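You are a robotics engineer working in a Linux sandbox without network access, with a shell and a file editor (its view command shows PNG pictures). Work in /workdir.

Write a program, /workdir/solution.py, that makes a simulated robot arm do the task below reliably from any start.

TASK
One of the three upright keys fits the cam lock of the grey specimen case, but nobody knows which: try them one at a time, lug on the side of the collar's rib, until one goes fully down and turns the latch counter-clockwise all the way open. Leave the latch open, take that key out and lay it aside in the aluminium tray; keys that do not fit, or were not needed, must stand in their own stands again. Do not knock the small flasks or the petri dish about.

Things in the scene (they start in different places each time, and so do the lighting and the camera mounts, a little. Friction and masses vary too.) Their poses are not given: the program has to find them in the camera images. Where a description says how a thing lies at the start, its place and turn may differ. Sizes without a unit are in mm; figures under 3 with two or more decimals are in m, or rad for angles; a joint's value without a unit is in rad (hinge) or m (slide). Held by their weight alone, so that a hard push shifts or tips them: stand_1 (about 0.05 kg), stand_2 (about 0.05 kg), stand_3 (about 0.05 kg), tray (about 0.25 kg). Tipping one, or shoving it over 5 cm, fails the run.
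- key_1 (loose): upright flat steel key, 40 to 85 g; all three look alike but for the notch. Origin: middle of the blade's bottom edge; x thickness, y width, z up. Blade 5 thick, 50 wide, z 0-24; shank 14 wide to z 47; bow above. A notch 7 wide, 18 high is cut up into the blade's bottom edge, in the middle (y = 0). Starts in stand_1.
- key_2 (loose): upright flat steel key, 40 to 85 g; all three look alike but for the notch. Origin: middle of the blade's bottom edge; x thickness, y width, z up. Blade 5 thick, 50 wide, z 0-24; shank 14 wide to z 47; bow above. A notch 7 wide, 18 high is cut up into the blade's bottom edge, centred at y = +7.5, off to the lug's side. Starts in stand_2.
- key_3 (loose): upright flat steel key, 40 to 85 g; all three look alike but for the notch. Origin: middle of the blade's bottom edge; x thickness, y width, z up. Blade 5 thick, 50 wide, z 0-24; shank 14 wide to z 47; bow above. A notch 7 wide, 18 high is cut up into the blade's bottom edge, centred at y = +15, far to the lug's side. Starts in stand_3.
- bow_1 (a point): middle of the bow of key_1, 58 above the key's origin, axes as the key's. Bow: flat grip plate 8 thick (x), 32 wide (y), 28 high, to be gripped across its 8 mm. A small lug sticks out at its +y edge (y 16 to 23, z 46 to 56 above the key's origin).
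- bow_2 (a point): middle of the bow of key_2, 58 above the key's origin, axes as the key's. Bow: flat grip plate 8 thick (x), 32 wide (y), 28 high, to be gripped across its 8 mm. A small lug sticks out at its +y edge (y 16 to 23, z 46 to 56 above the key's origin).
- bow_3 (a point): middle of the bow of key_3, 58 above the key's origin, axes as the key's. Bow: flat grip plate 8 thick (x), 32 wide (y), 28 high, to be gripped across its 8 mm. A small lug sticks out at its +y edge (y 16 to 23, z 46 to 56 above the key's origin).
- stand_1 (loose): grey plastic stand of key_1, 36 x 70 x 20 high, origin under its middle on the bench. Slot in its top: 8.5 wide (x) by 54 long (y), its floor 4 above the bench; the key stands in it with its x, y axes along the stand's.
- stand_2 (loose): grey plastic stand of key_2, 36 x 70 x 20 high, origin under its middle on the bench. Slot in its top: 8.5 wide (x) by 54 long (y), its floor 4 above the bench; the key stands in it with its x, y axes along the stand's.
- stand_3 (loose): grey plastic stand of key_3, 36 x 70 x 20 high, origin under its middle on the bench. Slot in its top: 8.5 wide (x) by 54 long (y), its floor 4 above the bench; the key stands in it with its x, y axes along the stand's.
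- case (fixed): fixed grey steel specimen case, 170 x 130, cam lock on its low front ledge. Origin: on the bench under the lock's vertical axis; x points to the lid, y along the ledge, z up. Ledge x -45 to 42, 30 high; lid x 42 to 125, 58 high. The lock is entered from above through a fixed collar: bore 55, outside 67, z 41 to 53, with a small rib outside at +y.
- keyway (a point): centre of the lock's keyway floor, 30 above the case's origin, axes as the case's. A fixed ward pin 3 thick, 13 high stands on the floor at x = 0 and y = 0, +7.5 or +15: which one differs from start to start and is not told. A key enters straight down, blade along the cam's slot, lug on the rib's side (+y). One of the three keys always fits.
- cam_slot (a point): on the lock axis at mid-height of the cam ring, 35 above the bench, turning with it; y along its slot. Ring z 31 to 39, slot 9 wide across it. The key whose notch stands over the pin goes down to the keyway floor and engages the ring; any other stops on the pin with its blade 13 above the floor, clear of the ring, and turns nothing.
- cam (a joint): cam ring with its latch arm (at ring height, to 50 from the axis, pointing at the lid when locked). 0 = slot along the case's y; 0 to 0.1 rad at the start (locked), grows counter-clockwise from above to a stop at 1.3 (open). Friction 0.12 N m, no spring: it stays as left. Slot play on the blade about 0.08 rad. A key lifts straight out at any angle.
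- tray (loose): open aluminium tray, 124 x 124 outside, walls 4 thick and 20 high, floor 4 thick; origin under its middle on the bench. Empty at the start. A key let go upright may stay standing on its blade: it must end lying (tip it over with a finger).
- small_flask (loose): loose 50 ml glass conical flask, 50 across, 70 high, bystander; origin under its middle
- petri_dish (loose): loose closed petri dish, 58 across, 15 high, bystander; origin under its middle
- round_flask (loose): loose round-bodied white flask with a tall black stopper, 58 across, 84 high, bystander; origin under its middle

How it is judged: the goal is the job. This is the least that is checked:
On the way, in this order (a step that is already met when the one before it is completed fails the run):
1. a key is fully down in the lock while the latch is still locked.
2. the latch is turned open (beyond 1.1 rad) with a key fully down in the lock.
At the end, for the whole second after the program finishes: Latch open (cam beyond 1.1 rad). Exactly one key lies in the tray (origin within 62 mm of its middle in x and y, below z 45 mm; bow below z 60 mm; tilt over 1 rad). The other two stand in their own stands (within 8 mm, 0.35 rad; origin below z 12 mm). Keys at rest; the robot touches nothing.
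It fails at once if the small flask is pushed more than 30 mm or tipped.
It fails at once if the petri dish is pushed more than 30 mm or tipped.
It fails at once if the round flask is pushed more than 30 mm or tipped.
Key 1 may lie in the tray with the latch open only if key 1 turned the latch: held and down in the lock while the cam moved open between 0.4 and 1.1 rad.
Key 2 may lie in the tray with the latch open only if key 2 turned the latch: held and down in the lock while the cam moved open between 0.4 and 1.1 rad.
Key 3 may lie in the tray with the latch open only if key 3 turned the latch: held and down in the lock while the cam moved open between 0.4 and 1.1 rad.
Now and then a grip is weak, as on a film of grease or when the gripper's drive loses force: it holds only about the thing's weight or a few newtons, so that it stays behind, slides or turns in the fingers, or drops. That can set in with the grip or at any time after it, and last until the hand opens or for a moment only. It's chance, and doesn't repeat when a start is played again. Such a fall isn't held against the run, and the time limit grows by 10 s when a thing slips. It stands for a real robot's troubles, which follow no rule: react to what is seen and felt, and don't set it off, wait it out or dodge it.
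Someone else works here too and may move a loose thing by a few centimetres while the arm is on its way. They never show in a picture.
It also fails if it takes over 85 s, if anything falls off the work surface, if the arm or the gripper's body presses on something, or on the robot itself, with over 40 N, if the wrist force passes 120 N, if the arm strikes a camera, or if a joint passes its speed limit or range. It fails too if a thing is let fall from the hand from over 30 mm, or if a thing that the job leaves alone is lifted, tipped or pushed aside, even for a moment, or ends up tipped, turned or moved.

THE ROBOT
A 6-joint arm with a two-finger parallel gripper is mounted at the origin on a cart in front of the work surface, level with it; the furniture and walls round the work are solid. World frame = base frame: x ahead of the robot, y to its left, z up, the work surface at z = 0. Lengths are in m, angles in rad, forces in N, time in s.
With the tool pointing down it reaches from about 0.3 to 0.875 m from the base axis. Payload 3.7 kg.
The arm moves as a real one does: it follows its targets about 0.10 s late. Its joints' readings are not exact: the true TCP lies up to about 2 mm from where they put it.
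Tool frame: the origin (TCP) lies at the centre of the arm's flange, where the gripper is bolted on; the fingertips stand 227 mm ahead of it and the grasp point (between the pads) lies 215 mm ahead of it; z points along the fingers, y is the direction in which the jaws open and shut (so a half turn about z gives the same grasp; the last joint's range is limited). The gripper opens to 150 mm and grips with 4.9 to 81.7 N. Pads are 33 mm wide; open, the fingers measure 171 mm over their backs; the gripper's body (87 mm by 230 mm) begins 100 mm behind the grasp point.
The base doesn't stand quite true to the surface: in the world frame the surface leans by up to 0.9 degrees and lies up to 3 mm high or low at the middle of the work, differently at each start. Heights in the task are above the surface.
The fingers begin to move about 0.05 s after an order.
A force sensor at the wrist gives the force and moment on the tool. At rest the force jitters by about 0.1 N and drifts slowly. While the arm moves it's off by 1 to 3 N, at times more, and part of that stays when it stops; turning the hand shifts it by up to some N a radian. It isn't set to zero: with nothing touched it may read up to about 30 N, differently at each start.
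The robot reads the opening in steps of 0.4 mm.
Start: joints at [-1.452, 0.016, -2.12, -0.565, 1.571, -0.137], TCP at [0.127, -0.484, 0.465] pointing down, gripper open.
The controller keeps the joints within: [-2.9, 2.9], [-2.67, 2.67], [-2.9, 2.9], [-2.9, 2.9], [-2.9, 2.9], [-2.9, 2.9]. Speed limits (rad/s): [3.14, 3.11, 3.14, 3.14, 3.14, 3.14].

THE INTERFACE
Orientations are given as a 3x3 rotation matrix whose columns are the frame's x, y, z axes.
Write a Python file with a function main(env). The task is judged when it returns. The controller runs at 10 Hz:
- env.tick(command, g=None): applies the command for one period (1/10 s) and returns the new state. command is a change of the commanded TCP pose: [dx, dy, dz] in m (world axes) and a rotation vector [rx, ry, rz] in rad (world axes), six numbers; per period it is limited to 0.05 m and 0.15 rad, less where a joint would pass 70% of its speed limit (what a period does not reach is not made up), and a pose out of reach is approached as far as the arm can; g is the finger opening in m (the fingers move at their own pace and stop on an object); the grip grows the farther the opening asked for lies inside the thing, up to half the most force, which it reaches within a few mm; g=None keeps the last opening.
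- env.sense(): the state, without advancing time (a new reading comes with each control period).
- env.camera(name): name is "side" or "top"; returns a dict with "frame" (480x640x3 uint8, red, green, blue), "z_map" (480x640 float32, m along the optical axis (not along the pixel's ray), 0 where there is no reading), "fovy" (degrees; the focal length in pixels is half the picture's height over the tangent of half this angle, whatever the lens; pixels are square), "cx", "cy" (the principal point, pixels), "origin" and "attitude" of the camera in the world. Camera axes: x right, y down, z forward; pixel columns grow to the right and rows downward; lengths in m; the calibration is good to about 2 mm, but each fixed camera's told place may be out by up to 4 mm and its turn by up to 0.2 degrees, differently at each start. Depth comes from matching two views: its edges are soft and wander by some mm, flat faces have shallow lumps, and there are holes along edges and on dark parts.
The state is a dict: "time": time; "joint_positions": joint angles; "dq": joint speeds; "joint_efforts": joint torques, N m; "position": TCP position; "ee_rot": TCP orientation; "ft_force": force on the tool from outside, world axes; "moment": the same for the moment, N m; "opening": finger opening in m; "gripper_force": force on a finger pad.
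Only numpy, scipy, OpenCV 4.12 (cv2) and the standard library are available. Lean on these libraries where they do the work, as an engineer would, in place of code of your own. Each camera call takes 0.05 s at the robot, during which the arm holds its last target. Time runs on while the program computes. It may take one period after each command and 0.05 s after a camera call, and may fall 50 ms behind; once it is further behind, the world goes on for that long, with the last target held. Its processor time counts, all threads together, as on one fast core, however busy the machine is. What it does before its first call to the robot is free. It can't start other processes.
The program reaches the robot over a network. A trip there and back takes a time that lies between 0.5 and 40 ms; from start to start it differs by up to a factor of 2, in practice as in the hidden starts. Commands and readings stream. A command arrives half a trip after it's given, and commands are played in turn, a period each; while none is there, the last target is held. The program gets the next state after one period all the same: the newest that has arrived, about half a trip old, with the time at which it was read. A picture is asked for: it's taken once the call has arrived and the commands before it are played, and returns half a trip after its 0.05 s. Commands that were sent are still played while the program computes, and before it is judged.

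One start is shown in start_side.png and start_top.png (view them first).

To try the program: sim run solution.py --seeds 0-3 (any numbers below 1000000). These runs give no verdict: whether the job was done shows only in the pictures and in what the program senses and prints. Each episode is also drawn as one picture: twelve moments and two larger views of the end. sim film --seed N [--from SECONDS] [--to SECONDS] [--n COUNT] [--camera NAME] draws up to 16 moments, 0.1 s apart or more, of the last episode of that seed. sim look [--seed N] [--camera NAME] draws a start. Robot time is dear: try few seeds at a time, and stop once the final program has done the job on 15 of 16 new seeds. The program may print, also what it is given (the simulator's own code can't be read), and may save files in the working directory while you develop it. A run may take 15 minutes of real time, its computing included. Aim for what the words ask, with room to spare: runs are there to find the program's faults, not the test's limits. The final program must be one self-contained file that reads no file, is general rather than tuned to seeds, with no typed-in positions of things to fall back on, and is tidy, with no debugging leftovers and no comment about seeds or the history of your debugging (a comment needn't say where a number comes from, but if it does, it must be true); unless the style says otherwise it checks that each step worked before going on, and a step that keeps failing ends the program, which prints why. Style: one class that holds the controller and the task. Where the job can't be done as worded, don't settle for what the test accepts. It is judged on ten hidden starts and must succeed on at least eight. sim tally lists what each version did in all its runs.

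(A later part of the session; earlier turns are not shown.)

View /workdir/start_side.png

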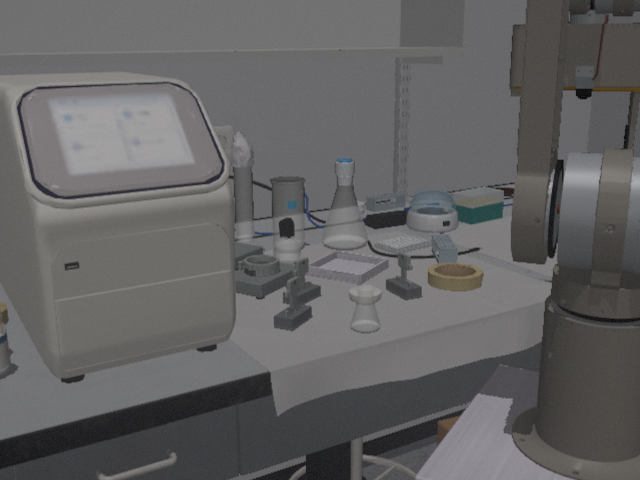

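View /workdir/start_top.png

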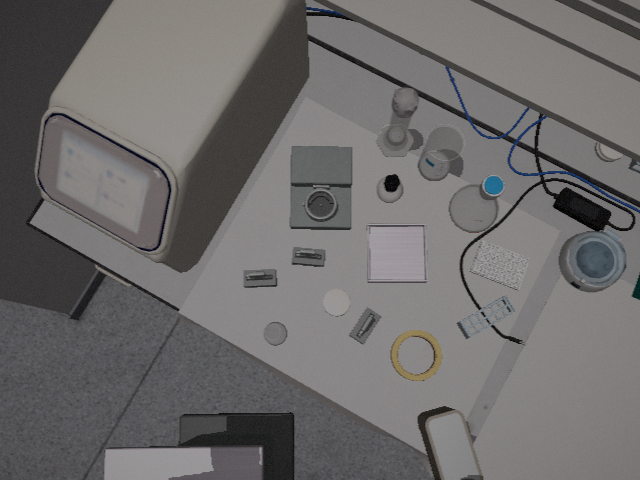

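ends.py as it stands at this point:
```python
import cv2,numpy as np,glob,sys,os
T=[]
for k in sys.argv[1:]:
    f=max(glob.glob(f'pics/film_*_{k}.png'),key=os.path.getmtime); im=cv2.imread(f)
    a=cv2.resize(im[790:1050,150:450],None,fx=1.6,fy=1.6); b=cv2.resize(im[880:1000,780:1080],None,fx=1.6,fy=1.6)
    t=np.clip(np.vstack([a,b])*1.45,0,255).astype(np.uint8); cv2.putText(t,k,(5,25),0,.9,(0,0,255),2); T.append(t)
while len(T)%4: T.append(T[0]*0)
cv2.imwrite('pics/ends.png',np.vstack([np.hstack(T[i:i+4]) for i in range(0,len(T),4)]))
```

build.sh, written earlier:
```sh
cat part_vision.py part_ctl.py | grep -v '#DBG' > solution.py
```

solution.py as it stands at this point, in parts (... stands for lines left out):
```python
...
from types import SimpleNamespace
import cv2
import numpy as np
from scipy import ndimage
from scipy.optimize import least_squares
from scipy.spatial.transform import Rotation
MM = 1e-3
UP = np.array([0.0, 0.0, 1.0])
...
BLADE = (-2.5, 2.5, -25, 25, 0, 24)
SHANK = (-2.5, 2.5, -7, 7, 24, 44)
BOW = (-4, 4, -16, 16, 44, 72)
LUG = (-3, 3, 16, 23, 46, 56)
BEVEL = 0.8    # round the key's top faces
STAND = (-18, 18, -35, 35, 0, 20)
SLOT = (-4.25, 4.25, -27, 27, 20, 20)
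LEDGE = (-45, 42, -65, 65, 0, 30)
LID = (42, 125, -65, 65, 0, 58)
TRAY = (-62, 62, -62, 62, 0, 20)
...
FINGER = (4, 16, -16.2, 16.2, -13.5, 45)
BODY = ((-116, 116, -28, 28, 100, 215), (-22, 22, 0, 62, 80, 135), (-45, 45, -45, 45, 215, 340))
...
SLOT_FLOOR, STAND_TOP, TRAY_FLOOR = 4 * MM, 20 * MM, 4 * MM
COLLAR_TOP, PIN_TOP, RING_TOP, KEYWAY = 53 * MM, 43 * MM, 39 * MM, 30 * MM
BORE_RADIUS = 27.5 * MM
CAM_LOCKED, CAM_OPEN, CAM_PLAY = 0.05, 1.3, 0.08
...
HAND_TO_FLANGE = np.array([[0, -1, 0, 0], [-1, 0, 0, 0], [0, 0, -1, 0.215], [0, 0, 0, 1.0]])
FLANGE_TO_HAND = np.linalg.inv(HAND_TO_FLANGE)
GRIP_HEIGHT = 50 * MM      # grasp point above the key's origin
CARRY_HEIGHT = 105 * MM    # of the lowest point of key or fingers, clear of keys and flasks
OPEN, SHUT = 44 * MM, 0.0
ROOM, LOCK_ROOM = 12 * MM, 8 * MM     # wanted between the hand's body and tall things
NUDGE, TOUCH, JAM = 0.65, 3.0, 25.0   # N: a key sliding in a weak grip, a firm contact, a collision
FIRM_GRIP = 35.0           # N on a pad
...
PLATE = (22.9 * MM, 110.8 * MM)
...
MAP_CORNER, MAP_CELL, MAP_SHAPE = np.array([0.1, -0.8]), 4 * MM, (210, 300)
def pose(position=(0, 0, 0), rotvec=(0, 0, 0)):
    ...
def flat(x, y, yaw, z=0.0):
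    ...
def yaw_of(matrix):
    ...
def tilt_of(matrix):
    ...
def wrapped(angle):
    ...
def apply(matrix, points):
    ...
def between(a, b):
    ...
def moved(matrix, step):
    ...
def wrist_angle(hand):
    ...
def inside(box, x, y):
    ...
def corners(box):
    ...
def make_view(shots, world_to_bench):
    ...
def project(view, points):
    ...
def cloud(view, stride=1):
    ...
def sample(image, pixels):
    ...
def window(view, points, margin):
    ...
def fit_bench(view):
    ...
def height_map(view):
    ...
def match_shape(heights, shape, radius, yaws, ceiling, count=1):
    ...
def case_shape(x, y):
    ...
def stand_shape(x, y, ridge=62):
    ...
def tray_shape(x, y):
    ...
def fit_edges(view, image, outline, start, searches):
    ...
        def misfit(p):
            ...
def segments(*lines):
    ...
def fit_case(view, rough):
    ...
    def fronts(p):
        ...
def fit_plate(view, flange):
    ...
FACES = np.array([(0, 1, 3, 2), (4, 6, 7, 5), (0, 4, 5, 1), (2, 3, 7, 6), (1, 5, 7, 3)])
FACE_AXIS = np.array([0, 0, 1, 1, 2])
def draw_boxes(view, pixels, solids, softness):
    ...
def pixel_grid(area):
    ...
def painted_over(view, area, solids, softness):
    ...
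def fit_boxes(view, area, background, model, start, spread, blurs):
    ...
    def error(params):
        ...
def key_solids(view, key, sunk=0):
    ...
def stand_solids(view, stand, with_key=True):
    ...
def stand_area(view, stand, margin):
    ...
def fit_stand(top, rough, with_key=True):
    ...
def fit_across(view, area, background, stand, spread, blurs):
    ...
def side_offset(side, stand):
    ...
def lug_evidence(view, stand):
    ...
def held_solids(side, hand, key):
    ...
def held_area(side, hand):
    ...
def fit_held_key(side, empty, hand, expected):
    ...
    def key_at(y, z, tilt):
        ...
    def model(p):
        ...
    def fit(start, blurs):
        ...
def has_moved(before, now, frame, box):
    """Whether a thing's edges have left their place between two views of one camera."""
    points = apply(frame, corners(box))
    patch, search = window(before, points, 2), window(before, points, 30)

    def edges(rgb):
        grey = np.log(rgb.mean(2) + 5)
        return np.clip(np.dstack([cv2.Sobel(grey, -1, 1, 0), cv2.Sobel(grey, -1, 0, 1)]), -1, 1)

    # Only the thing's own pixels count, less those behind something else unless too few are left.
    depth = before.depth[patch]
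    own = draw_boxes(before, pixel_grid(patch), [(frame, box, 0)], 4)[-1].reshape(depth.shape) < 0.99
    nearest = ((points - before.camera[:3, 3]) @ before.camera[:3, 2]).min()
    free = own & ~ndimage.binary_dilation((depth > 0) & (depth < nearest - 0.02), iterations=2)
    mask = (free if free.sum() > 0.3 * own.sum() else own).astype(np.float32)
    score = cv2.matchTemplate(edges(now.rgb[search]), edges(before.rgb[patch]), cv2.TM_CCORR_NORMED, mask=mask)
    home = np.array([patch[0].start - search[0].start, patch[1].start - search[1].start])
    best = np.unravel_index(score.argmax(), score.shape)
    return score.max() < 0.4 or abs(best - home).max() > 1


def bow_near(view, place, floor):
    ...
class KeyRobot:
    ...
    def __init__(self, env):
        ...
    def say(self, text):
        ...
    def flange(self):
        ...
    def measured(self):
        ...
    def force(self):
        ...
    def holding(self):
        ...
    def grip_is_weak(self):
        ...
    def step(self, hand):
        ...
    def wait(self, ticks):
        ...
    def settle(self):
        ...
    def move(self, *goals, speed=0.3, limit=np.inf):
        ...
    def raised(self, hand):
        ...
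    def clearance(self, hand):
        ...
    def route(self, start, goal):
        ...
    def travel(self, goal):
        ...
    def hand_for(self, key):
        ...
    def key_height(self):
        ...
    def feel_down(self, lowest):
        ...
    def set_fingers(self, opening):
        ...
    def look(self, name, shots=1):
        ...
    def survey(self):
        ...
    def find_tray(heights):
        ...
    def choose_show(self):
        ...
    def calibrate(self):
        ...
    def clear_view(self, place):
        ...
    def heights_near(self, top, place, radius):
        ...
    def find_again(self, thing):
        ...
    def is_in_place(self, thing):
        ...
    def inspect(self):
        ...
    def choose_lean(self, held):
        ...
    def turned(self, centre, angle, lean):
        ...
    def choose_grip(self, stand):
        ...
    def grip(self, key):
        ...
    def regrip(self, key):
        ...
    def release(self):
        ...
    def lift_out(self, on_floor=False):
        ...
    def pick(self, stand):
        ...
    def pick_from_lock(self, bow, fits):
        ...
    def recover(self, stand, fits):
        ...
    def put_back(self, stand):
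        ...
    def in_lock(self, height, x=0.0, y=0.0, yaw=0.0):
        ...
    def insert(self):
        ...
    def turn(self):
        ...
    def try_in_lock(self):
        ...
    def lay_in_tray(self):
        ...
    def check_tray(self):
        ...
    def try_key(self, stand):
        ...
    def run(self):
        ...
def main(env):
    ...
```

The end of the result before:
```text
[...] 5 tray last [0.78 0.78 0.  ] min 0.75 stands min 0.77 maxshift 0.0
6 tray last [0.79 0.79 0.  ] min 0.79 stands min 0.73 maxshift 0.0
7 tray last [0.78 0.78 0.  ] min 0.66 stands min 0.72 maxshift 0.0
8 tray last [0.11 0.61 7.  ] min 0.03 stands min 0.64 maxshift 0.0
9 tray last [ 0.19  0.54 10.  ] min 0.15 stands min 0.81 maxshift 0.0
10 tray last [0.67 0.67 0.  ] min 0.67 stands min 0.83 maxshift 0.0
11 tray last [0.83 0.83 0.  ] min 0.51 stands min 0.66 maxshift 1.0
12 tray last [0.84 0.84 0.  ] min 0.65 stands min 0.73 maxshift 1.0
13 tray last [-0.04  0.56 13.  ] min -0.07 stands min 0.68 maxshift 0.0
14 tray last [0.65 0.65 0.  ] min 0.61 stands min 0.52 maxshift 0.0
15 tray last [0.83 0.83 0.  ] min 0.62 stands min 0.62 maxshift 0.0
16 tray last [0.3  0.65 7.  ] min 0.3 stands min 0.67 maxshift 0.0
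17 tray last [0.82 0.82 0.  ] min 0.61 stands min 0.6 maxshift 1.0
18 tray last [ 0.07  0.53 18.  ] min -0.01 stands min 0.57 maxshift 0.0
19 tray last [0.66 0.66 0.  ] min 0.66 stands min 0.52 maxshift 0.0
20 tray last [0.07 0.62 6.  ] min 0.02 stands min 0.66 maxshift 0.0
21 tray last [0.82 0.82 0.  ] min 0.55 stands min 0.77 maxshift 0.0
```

```bash
cd /workdir; python3 - <<'E'
s=open('part_vision.py').read()
s=s.replace("cv2.TM_CCORR_NORMED, mask=mask)\n","cv2.TM_CCORR_NORMED, mask=mask)\n    score[~np.isfinite(score)] = 0\n")
open('part_vision.py','w').write(s)
E
sh build.sh; sim run solution.py --seeds 200-207 | tee fin2.txt | grep -v -e drawn -e printed: -e trying\ key; python3 ends.py 200 201 202 203 204 205 206 207
```

View /workdir/pics/ends.png

```text
seed 200: ran (65.91 s, 1.62 s of it while the program computed)
  peaks (forces smoothed over 0.04 s; joint_speed as a share of its limit): {'wrist_N': 15.57, 'joint_speed': 0.41}
     11.5 s  the key stops 13 mm above the keyway floor: it does not fit
     30.2 s  the key stops 13 mm above the keyway floor: it does not fit
     49.9 s  the key is fully down
     53.4 s  the latch is open
     57.8 s  the tray is 0 mm from where it was
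     64.6 s  done
seed 201: ran (30.11 s, 1.15 s of it while the program computed)
  peaks (forces smoothed over 0.04 s; joint_speed as a share of its limit): {'wrist_N': 11.05, 'joint_speed': 0.47}
     13.4 s  the key is fully down
     16.9 s  the latch is open
     21.7 s  the tray is 0 mm from where it was
     28.8 s  done
seed 202: ran (67.15 s, 1.9 s of it while the program computed)
  peaks (forces smoothed over 0.04 s; joint_speed as a share of its limit): {'wrist_N': 15.83, 'joint_speed': 0.42}
     12.2 s  the key stops 12 mm above the keyway floor: it does not fit
     30.2 s  the key stops 12 mm above the keyway floor: it does not fit
     50.8 s  the key is fully down
     54.3 s  the latch is open
     59.1 s  the tray is 0 mm from where it was
     65.8 s  done
seed 203: ran (68.95 s, 1.65 s of it while the program computed)
  peaks (forces smoothed over 0.04 s; joint_speed as a share of its limit): {'wrist_N': 15.91, 'joint_speed': 0.44}; upsets: ['tray was moved 23 mm at 58.3 s']
     11.7 s  the key stops 13 mm above the keyway floor: it does not fit
     30.3 s  the key stops 13 mm above the keyway floor: it does not fit
     44.5 s  the grip has been weak on the way
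     49.5 s  the key is fully down
     53.0 s  the latch is open
     57.6 s  the tray is 4 mm from where it was
     59.1 s  the tray seems to have been moved
     60.9 s  the tray is 22 mm from where it was
     67.7 s  done
seed 204: ran (68.8 s, 2.66 s of it while the program computed)
  peaks (forces smoothed over 0.04 s; joint_speed as a share of its limit): {'wrist_N': 20.25, 'joint_speed': 0.43}
     11.9 s  the key stops 12 mm above the keyway floor: it does not fit
     31.0 s  the key stops 12 mm above the keyway floor: it does not fit
     51.5 s  the key is fully down
     55.0 s  the latch is open
     59.9 s  the tray is 0 mm from where it was
     67.5 s  done
seed 205: ran (67.94 s, 1.94 s of it while the program computed)
  peaks (forces smoothed over 0.04 s; joint_speed as a share of its limit): {'wrist_N': 17.55, 'joint_speed': 0.43}; upsets: ['tray was moved 21 mm at 7.2 s']
     11.7 s  the key stops 12 mm above the keyway floor: it does not fit
     30.4 s  the key stops 12 mm above the keyway floor: it does not fit
     50.5 s  the key is fully down
     54.0 s  the latch is open
     59.0 s  the tray is 20 mm from where it was
     66.6 s  done
seed 206: ran (31.9 s, 1.27 s of it while the program computed)
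  peaks (forces smoothed over 0.04 s; joint_speed as a share of its limit): {'wrist_N': 10.09, 'joint_speed': 0.44}; upsets: ['tray was moved 22 mm at 21.4 s']
     12.9 s  the key is fully down
     16.3 s  the latch is open
     20.7 s  the tray is 0 mm from where it was
     22.3 s  the tray seems to have been moved
     23.9 s  the tray is 22 mm from where it was
     30.6 s  done
seed 207: ran (29.52 s, 1.37 s of it while the program computed)
  peaks (forces smoothed over 0.04 s; joint_speed as a share of its limit): {'wrist_N': 8.08, 'joint_speed': 0.42}; upsets: ['tray was moved 16 mm at 2.5 s']
     13.1 s  the key is fully down
     16.5 s  the latch is open
     21.1 s  the tray is 16 mm from where it was
     28.2 s  done
8 run
```

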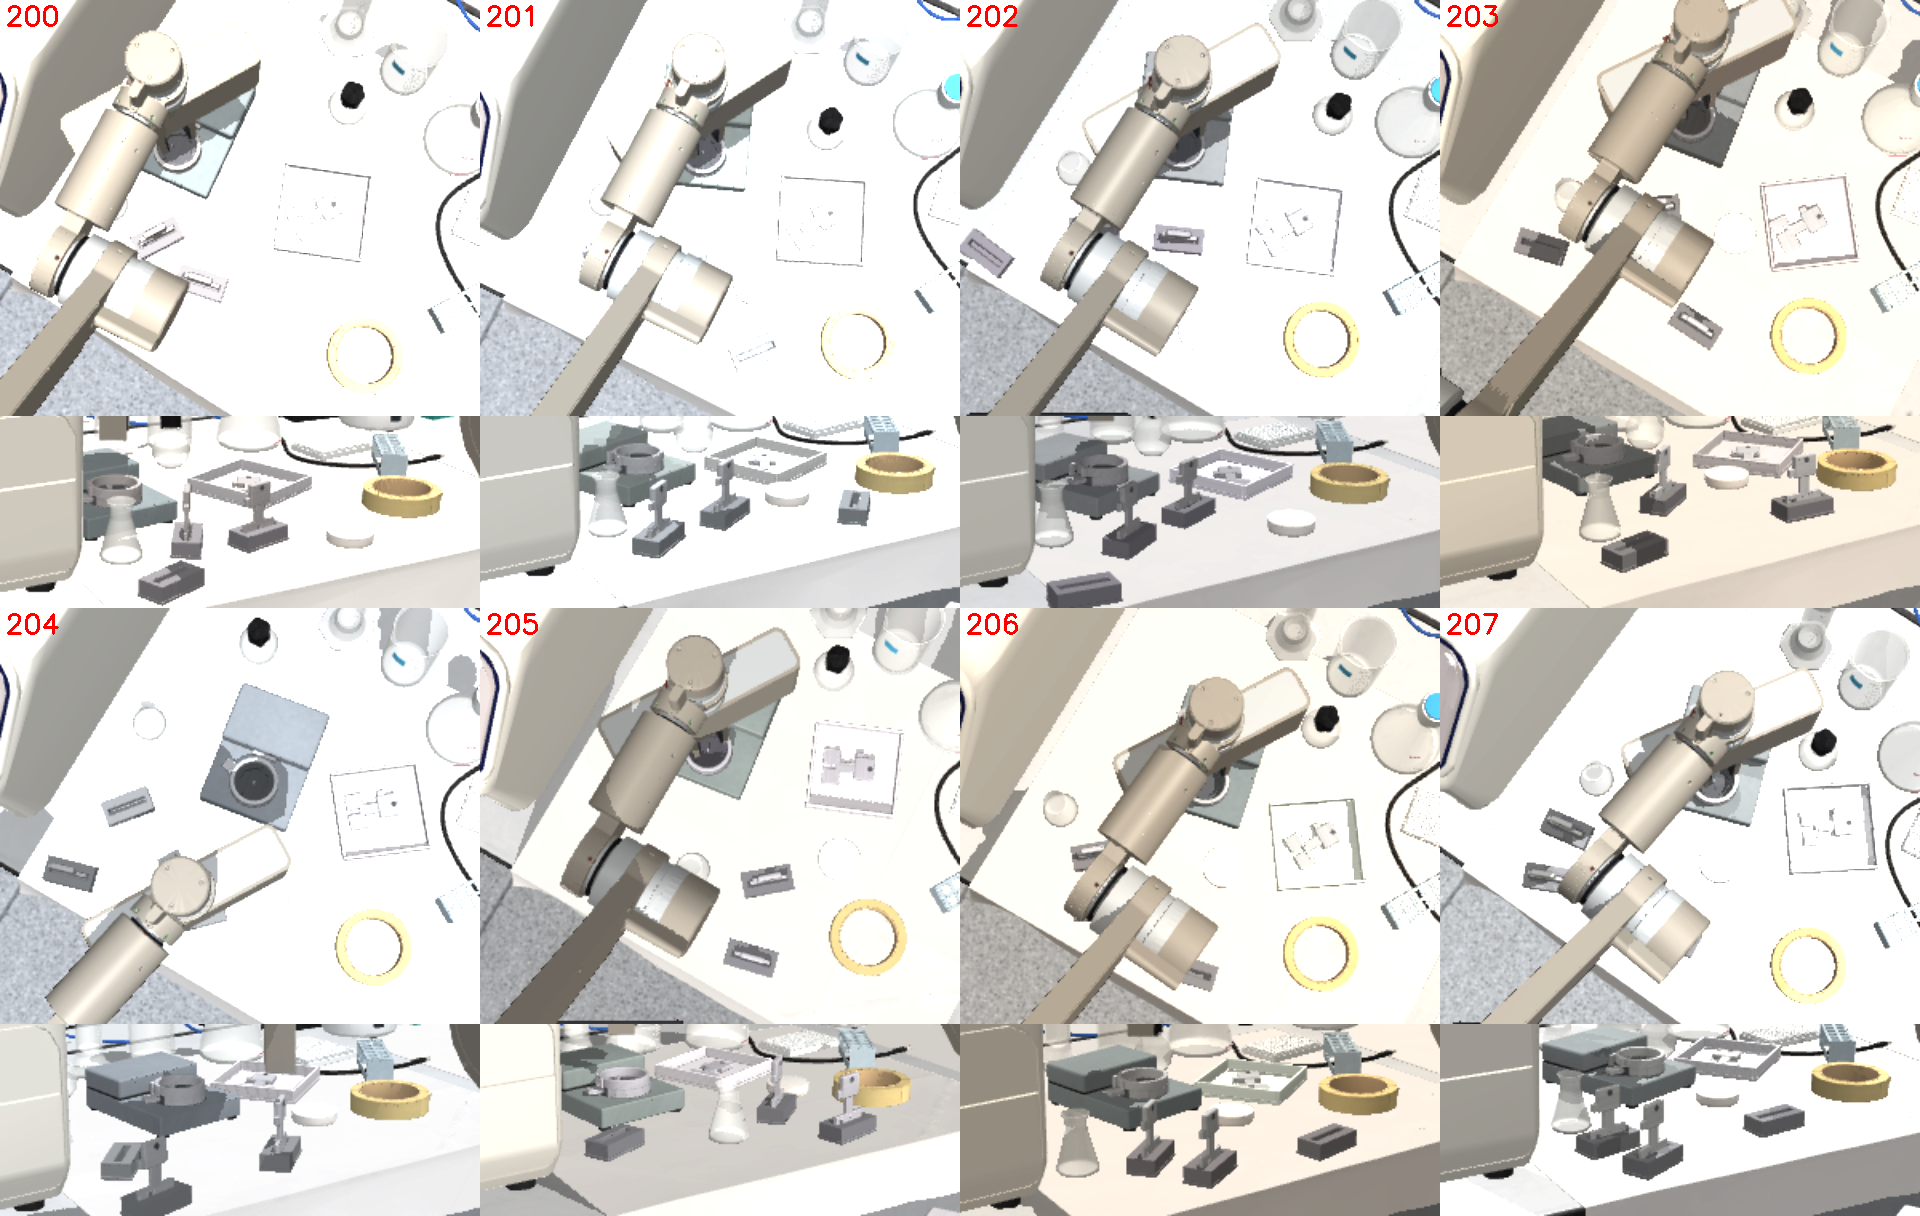

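```bash
cd /workdir; sim run solution.py --seeds 208-215 | tee fin3.txt | grep -v -e drawn -e printed: -e trying\ key; python3 ends.py 208 209 210 211 212 213 214 215
```

View /workdir/pics/ends.png

```text
seed 208: ran (47.38 s, 1.12 s of it while the program computed)
  peaks (forces smoothed over 0.04 s; joint_speed as a share of its limit): {'wrist_N': 15.94, 'joint_speed': 0.44}
     11.5 s  the key stops 13 mm above the keyway floor: it does not fit
     31.3 s  the key is fully down
     34.8 s  the latch is open
     39.2 s  the tray is 0 mm from where it was
     46.1 s  done
seed 209: ran (65.74 s, 2.08 s of it while the program computed)
  peaks (forces smoothed over 0.04 s; joint_speed as a share of its limit): {'wrist_N': 20.09, 'joint_speed': 0.48}
     12.1 s  the key stops 14 mm above the keyway floor: it does not fit
     30.9 s  the key stops 13 mm above the keyway floor: it does not fit
     49.7 s  the key is fully down
     53.2 s  the latch is open
     57.4 s  the tray is 0 mm from where it was
     64.4 s  done
seed 210: stopped at 85.00 s: out of time (85.0 s, 3.81 s of it while the program computed)
  peaks (forces smoothed over 0.04 s; joint_speed as a share of its limit): {'wrist_N': 15.78, 'joint_speed': 0.5}; upsets: ['tray was moved 23 mm at 77.0 s']
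     11.8 s  the key stops 13 mm above the keyway floor: it does not fit
     31.7 s  the key stops 12 mm above the keyway floor: it does not fit
     44.9 s  the grip is weak
     48.8 s  the grip has been weak on the way
     48.8 s  the key has slipped 4 mm across, 3 mm up and 0.00 rad
     67.2 s  the key is fully down
     70.7 s  the latch is open
     76.3 s  the tray is 0 mm from where it was
     78.1 s  the tray seems to have been moved
     80.2 s  the tray is 23 mm from where it was
seed 211: ran (50.33 s, 1.18 s of it while the program computed)
  peaks (forces smoothed over 0.04 s; joint_speed as a share of its limit): {'wrist_N': 14.68, 'joint_speed': 0.46}; upsets: ['tray was moved 22 mm at 39.8 s']
     11.5 s  the key stops 13 mm above the keyway floor: it does not fit
     30.6 s  the key is fully down
     34.1 s  the latch is open
     39.3 s  the tray is 4 mm from where it was
     40.6 s  the tray seems to have been moved
     42.3 s  the tray is 22 mm from where it was
     49.0 s  done
seed 212: ran (71.53 s, 1.73 s of it while the program computed)
  peaks (forces smoothed over 0.04 s; joint_speed as a share of its limit): {'wrist_N': 18.39, 'joint_speed': 0.45}
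      8.5 s  the grip has gone weak: gripping anew
     11.9 s  the grip has gone weak: gripping anew
     18.9 s  the key stops 12 mm above the keyway floor: it does not fit
     36.4 s  the key stops 12 mm above the keyway floor: it does not fit
     55.1 s  the key is fully down
     58.6 s  the latch is open
     63.3 s  the tray is 0 mm from where it was
     70.2 s  done
seed 213: ran (67.56 s, 2.2 s of it while the program computed)
  peaks (forces smoothed over 0.04 s; joint_speed as a share of its limit): {'wrist_N': 12.15, 'joint_speed': 0.5}
     11.7 s  the key stops 12 mm above the keyway floor: it does not fit
     29.5 s  the key stops 12 mm above the keyway floor: it does not fit
     49.7 s  the key is fully down
     53.2 s  the latch is open
     58.5 s  the tray is 0 mm from where it was
     66.2 s  done
seed 214: ran (29.91 s, 1.08 s of it while the program computed)
  peaks (forces smoothed over 0.04 s; joint_speed as a share of its limit): {'wrist_N': 9.41, 'joint_speed': 0.43}; upsets: ['tray was moved 24 mm at 8.3 s']
     13.1 s  the key is fully down
     16.5 s  the latch is open
     21.4 s  the tray is 23 mm from where it was
     28.5 s  done
seed 215: ran (30.57 s, 2.08 s of it while the program computed)
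  peaks (forces smoothed over 0.04 s; joint_speed as a share of its limit): {'wrist_N': 10.44, 'joint_speed': 0.44}; upsets: ['tray was moved 25 mm at 9.0 s']
     13.7 s  the key is fully down
     17.2 s  the latch is open
     22.7 s  the tray is 31 mm from where it was
     29.3 s  done
8 run
```

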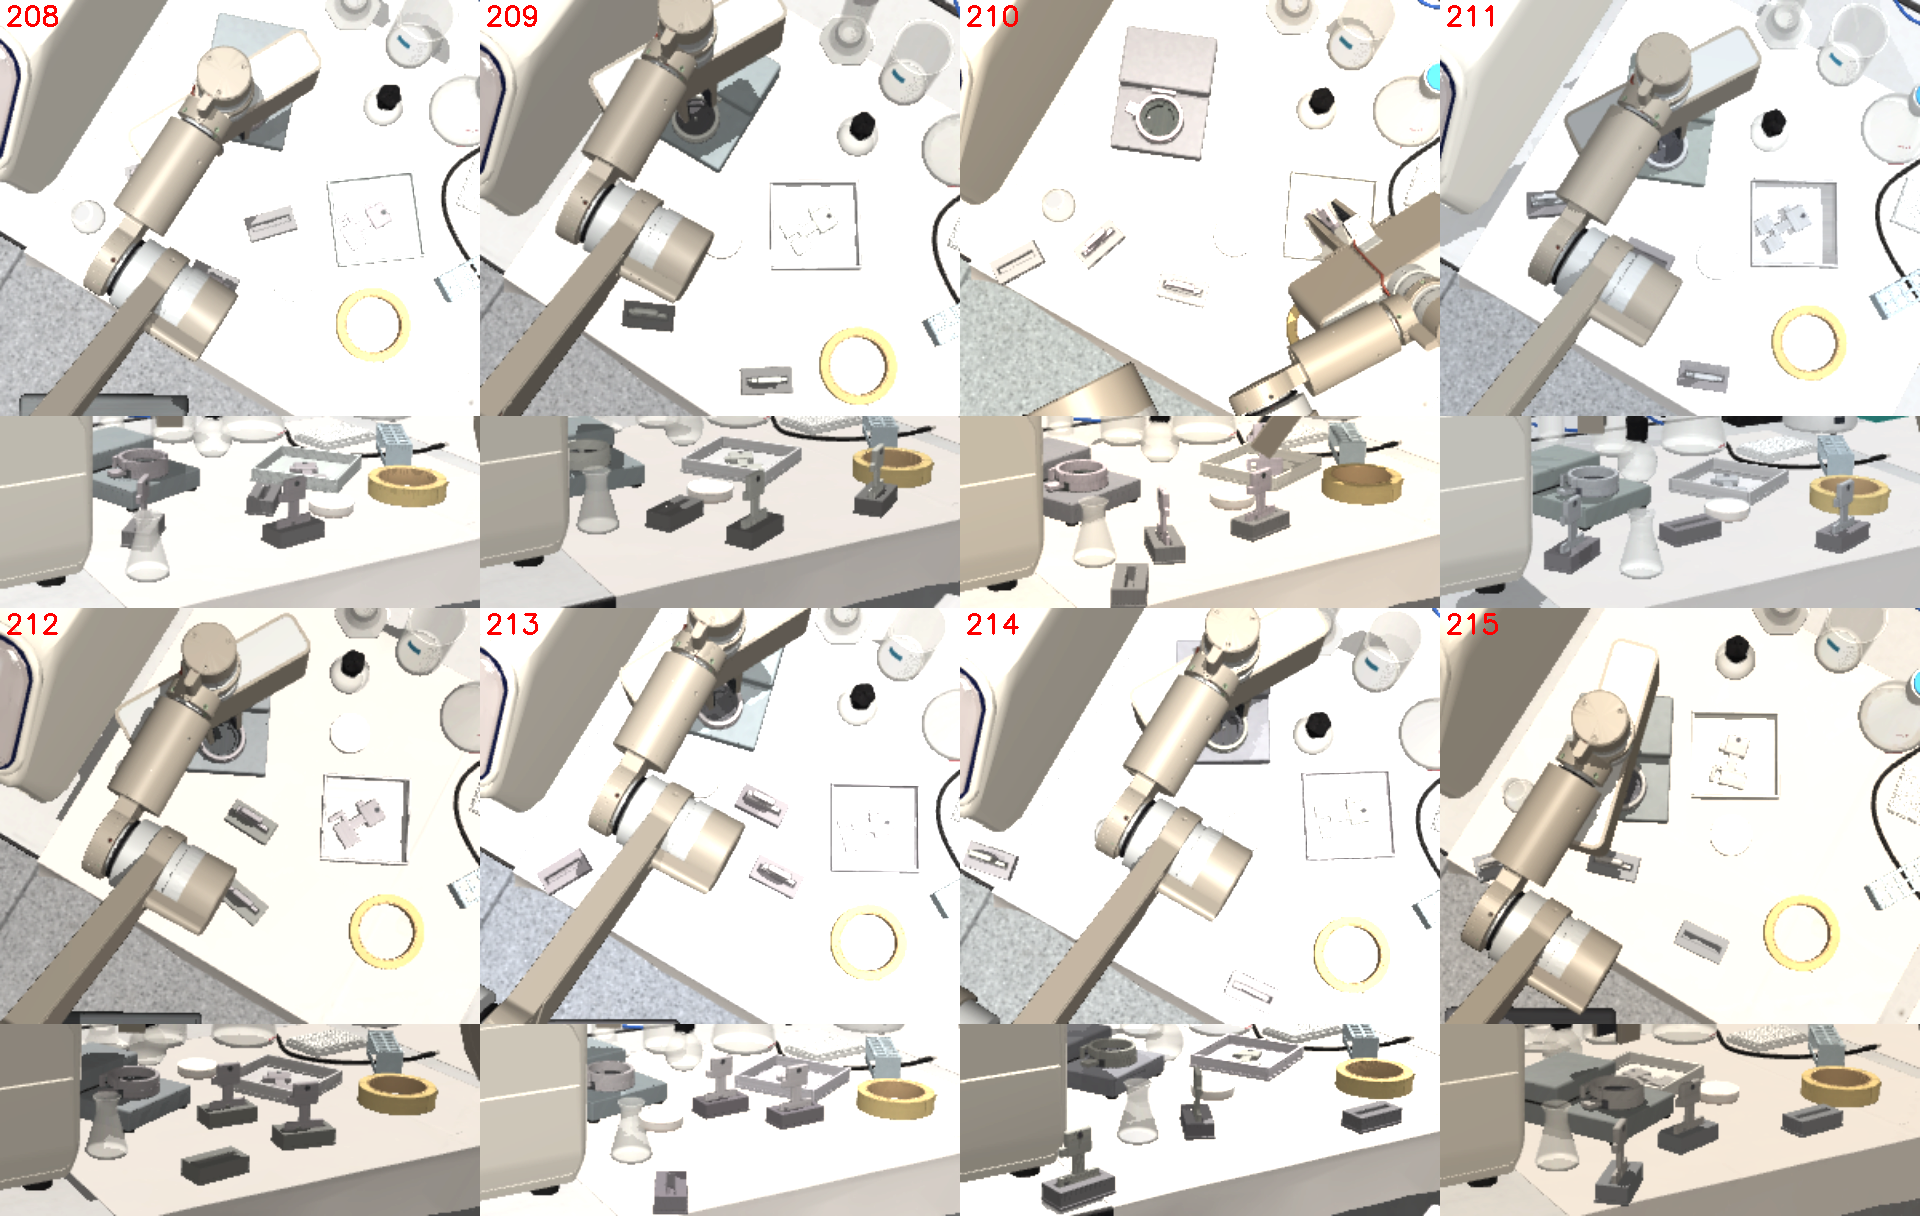

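```bash
cd /workdir; sim tally solution.py | tail -25; grep -nE "DBG|seed|open\(|pickle|^class " solution.py; sed -n '728,885p' solution.py; mkdir -p dev && mv e1.py exp.py dev.py work.py grab.py faults.py part_*.py p1.py t[0-9]*.py u.py v*.py ends.py *.sh *.txt data dev/; ls
```

```text
versions 1-2: 8 runs
version 3, grab.py: 6 runs, on seeds 1-6; peak wrist force 0 N, highest fall 0 mm, largest shift of a thing to be left alone 0 mm
version 4, e1.py: 1 runs, on seeds 0; peak wrist force 23 N, highest fall 0 mm, largest shift of a thing to be left alone 0 mm
version 5, dev.py: 3 runs, on seeds 0-2; peak wrist force 12 N, highest fall 0 mm, largest shift of a thing to be left alone 0 mm
version 6, dev.py: 4 runs, on seeds 0-3; peak wrist force 47 N, highest fall 1 mm, largest shift of a thing to be left alone 0 mm
version 7, dev.py: 13 runs, on seeds 0,4-15; peak wrist force 28 N, highest fall 1 mm, largest shift of a thing to be left alone 0 mm
version 8, dev.py: 8 runs, on seeds 12-13,16-21; peak wrist force 22 N, highest fall 1 mm, largest shift of a thing to be left alone 0 mm
version 9, devf_21.py: 1 runs, on seeds 21; peak wrist force 13 N, highest fall 1 mm, largest shift of a thing to be left alone 0 mm
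version 10, devf_6.py: 1 runs, on seeds 6; peak wrist force 13 N, highest fall 0 mm, largest shift of a thing to be left alone 0 mm
version 11, devf_16.py: 1 runs, on seeds 16; peak wrist force 18 N, highest fall 1 mm, largest shift of a thing to be left alone 0 mm
version 12, devf_20.py: 1 runs, on seeds 20; peak wrist force 11 N, highest fall 0 mm, largest shift of a thing to be left alone 0 mm
version 13, solution.py: 8 runs, on seeds 100-107; peak wrist force 16 N, highest fall 1 mm, largest shift of a thing to be left alone 0 mm
version 14, solution.py as it stands: 16 runs, on seeds 200-215; peak wrist force 20 N, highest fall 2 mm, largest shift of a thing to be left alone 0 mm
526:class KeyRobot:
        self.side_error = np.median([side_offset(side, stand) for stand in poses], 0)
        side.camera[:3, 3] -= self.side_error

        # Where the pictures leave the lug's side open, take the one that needs less turning of the wrist.
        self.stands = []
        for stand in poses:
            evidence = lug_evidence(top, stand) + lug_evidence(side, stand)
            if evidence + 25 * np.cos(yaw_of(stand) - yaw_of(self.case) - CAM_OPEN / 2) < 0:
                stand = stand @ flat(0, 0, np.pi)
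            self.stands.append(SimpleNamespace(name="stand", pose=stand, box=STAND, side=side))

        # Obstacles, leaving out the robot itself.
        points = cloud(top, 2)
        robot = np.minimum(np.linalg.norm(points[:, :2] - self.hand[:2, 3], axis=1) - 0.16,
                           np.linalg.norm(points[:, :2], axis=1) - 0.3) < 0
        points = points[~robot & (points[:, 2] > 0.064) & (points[:, 2] < 0.5)]
        voxels = np.rint(points / (8 * MM, 8 * MM, 30 * MM)) @ (1e6, 1e3, 1)
        self.tall = points[np.unique(voxels, return_index=True)[1]]

        # Keys with room round them first, and of those the nearest.
        self.stands.sort(key=lambda stand: (-min(self.clearance(stand.pose @ pose(GRIP_HEIGHT * UP)), 0.05),
                                            np.linalg.norm(between(self.hand, stand.pose)[:2])))
        self.first_top, self.first_side = top, side
        self.show = self.choose_show()

    @staticmethod
    def find_tray(heights):
        misfit, tray = match_shape(heights, tray_shape, 0.104, np.arange(12) * np.pi / 24, 25)[0]
        if misfit > 5:
            raise RuntimeError("the tray is not to be seen")
        return tray

    def choose_show(self):
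        """Hand pose that shows the side camera the blade face on, against a light background."""
        side = self.first_side
        middle = (self.case[:2, 3] + np.mean([stand.pose[:2, 3] for stand in self.stands], 0)) / 2
        choices = []
        for shift in np.mgrid[-4:5, -4:5].reshape(2, -1).T * 0.025:
            ray = middle + shift - side.camera[:2, 3]
            hand = flat(*middle + shift, np.arctan2(ray[1], ray[0]), CARRY_HEIGHT + GRIP_HEIGHT)
            depths = side.depth[held_area(side, hand)]
            distance = (hand[:3, 3] - side.camera[:3, 3]) @ side.camera[:3, 2]
            hidden = ((depths > 0) & (depths < distance - 0.03)).mean() > 0.02
            behind = side.rgb[window(side, apply(hand, corners((0, 0, -32, 32, -60, -15))), 0)].mean(2)
            light = np.minimum(behind / np.percentile(side.rgb[::8, ::8], 90), 1).mean()
            cramped = self.clearance(hand) < 0.04
            choices.append((light - 0.8 * np.linalg.norm(shift) - hidden - 2 * cramped, hand))
        return max(choices, key=lambda choice: choice[0])[1]

    def calibrate(self):
        """Tie the top camera to the arm at its present pose; a later failure keeps the last result."""
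        for _ in range(1 if self.calibrated else 3):
            self.settle()
            shift = fit_plate(self.look("top"), self.measured() @ HAND_TO_FLANGE)
            if shift is not None and np.linalg.norm(shift[:2]) < (3 if self.calibrated else 12) * MM:
                # Heights are only compared with each other, so their part is set once.
                self.offset += shift * (1, 1, not self.calibrated)
                self.calibrated = True
                return
        if not self.calibrated:
            raise RuntimeError("the top camera cannot make out the hand")

    def clear_view(self, place):
        """Move the arm out of the top camera's way to a place, and look."""
        eye = self.first_top.camera[:3, 3]
        # Hand and forearm are taken as balls, and each pose is judged by their shadows from the camera.
        centres = [(x, 0, z) for x in (-0.08, 0, 0.08) for z in (0.12, 0.2)] + [(0, 0, 0), (0, 0, 0.3)]
        choices = []
        for near in (self.show, self.case, self.tray.pose, *(stand.pose for stand in self.stands)):
            for turn in (-0.5, 0.3):
                hand = self.raised(flat(*near[:2, 3], yaw_of(self.show) + 0.5 + turn))
                body = apply(hand, centres)
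                wrist = hand[:3, 3] + 0.3 * UP
                arm = wrist - np.outer(np.linspace(0.3, 1, 6), (*wrist[:2], -0.2))
                balls, radii = np.vstack([body, arm]), np.r_[[0.045] * len(body), [0.09] * len(arm)]
                scale = eye[2] / (eye[2] - balls[:, 2])
                shadows = eye[:2] + (balls[:, :2] - eye[:2]) * scale[:, None]
                gap = (np.linalg.norm(shadows - place[:2], axis=1) - radii * scale).min()
                way = between(self.hand, hand)
                choices.append((min(gap, 0.12) - 0.05 * np.linalg.norm(way[:3]) - 0.01 * np.linalg.norm(way[3:])
                                - (self.clearance(hand) < 0.025), hand))
        self.travel(max(choices, key=lambda choice: choice[0])[1])
        self.wait(1)
        return self.look("top", 2)

    def heights_near(self, top, place, radius):
        """Height map that is flat but for the surroundings of a place."""
        cells = MAP_CORNER + np.moveaxis(np.indices(MAP_SHAPE), 0, -1) * MAP_CELL
        return np.where(np.linalg.norm(cells - place[:2], axis=2) < radius, height_map(top), np.float32(0))

    def find_again(self, thing):
        """Measure a stand or the tray anew, near where it was."""
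        old = thing.pose
        top = self.clear_view(old[:3, 3])
        if thing is self.tray:
            thing.pose = self.find_tray(self.heights_near(top, old[:3, 3], 0.17))
        else:
            with_key = self.key is None
            misfit, rough = match_shape(self.heights_near(top, old[:3, 3], 0.095),
                                        lambda x, y: stand_shape(x, y, 62 if with_key else 17), 0.052,
                                        yaw_of(old) + np.arange(-5, 6) * np.pi / 18, 80)[0]
            if misfit > 9.5:
                raise RuntimeError("a stand is no longer to be seen")
            thing.pose = fit_stand(top, rough, with_key)
        thing.side = self.look("side")
        self.say(f"the {thing.name} is {np.linalg.norm(between(old, thing.pose)[:3]) / MM:.0f} mm from where it was")

    def is_in_place(self, thing):
        """Check with the side camera that a thing is where it was; if not, find it again."""
        if not has_moved(thing.side, self.look("side"), thing.pose, thing.box):
            return True
        self.say(f"the {thing.name} seems to have been moved")
        self.find_again(thing)
        return False

    def inspect(self):
        """Show the key to the side camera and take note of any slip.

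        Returns the slip (y, z, tilt), zero if too small to matter, or None if the key is gone.
        """
        if self.holding():
            self.travel(self.hand_for(self.show @ pose(-GRIP_HEIGHT * UP)))
            self.wait(2)
        if not self.holding():
            return None
        seen = fit_held_key(self.look("side"), self.first_side, self.measured(), self.key)
        slip = np.r_[(seen - self.key)[1:3, 3], tilt_of(seen) - tilt_of(self.key)]
        if self.faltered:
            self.say("the grip has been weak on the way")
        first = self.sight_bias is None
        slip -= 0 if first else self.sight_bias
        slipped = (abs(slip) > ((3 * MM, 3.5 * MM, 0.07) if first else (2 * MM, 3.5 * MM, 0.05))).any()
        if slipped:
            self.say(f"the key has slipped {slip[0] / MM:.0f} mm across, {slip[1] / MM:.0f} mm up "
                     f"and {slip[2]:.2f} rad")
            believed = slip
        else:
            # A small drop is within the camera's error, and believed only after a weak spell.
            believed = slip * (0, self.faltered and slip[1] < 0, 0)
        if first:
            self.sight_bias = slip - believed
        self.key = moved(self.key, np.r_[0, believed, 0, 0])
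        self.faltered = False
        return slip * slipped

    # ------------------------------------------------------------ task

    def choose_lean(self, held):
        """Least lean of the key in the lock that lets the hand's body turn freely, and the room left."""
        choices = []
        for lean in (0, -0.03, 0.03, -0.06, 0.06, -0.09, 0.09, -0.12, 0.12):
            room = min(self.clearance(self.turned(self.case[:3, 3] + KEYWAY * UP, angle, lean) @ np.linalg.inv(held))
                       for angle in np.arange(0, CAM_OPEN + 0.15, 0.1))
            choices.append((room, lean))
            if room > LOCK_ROOM:
                break
        return max(choices)[::-1]

dev
pics
solution.py
start_side.png
start_top.png
```

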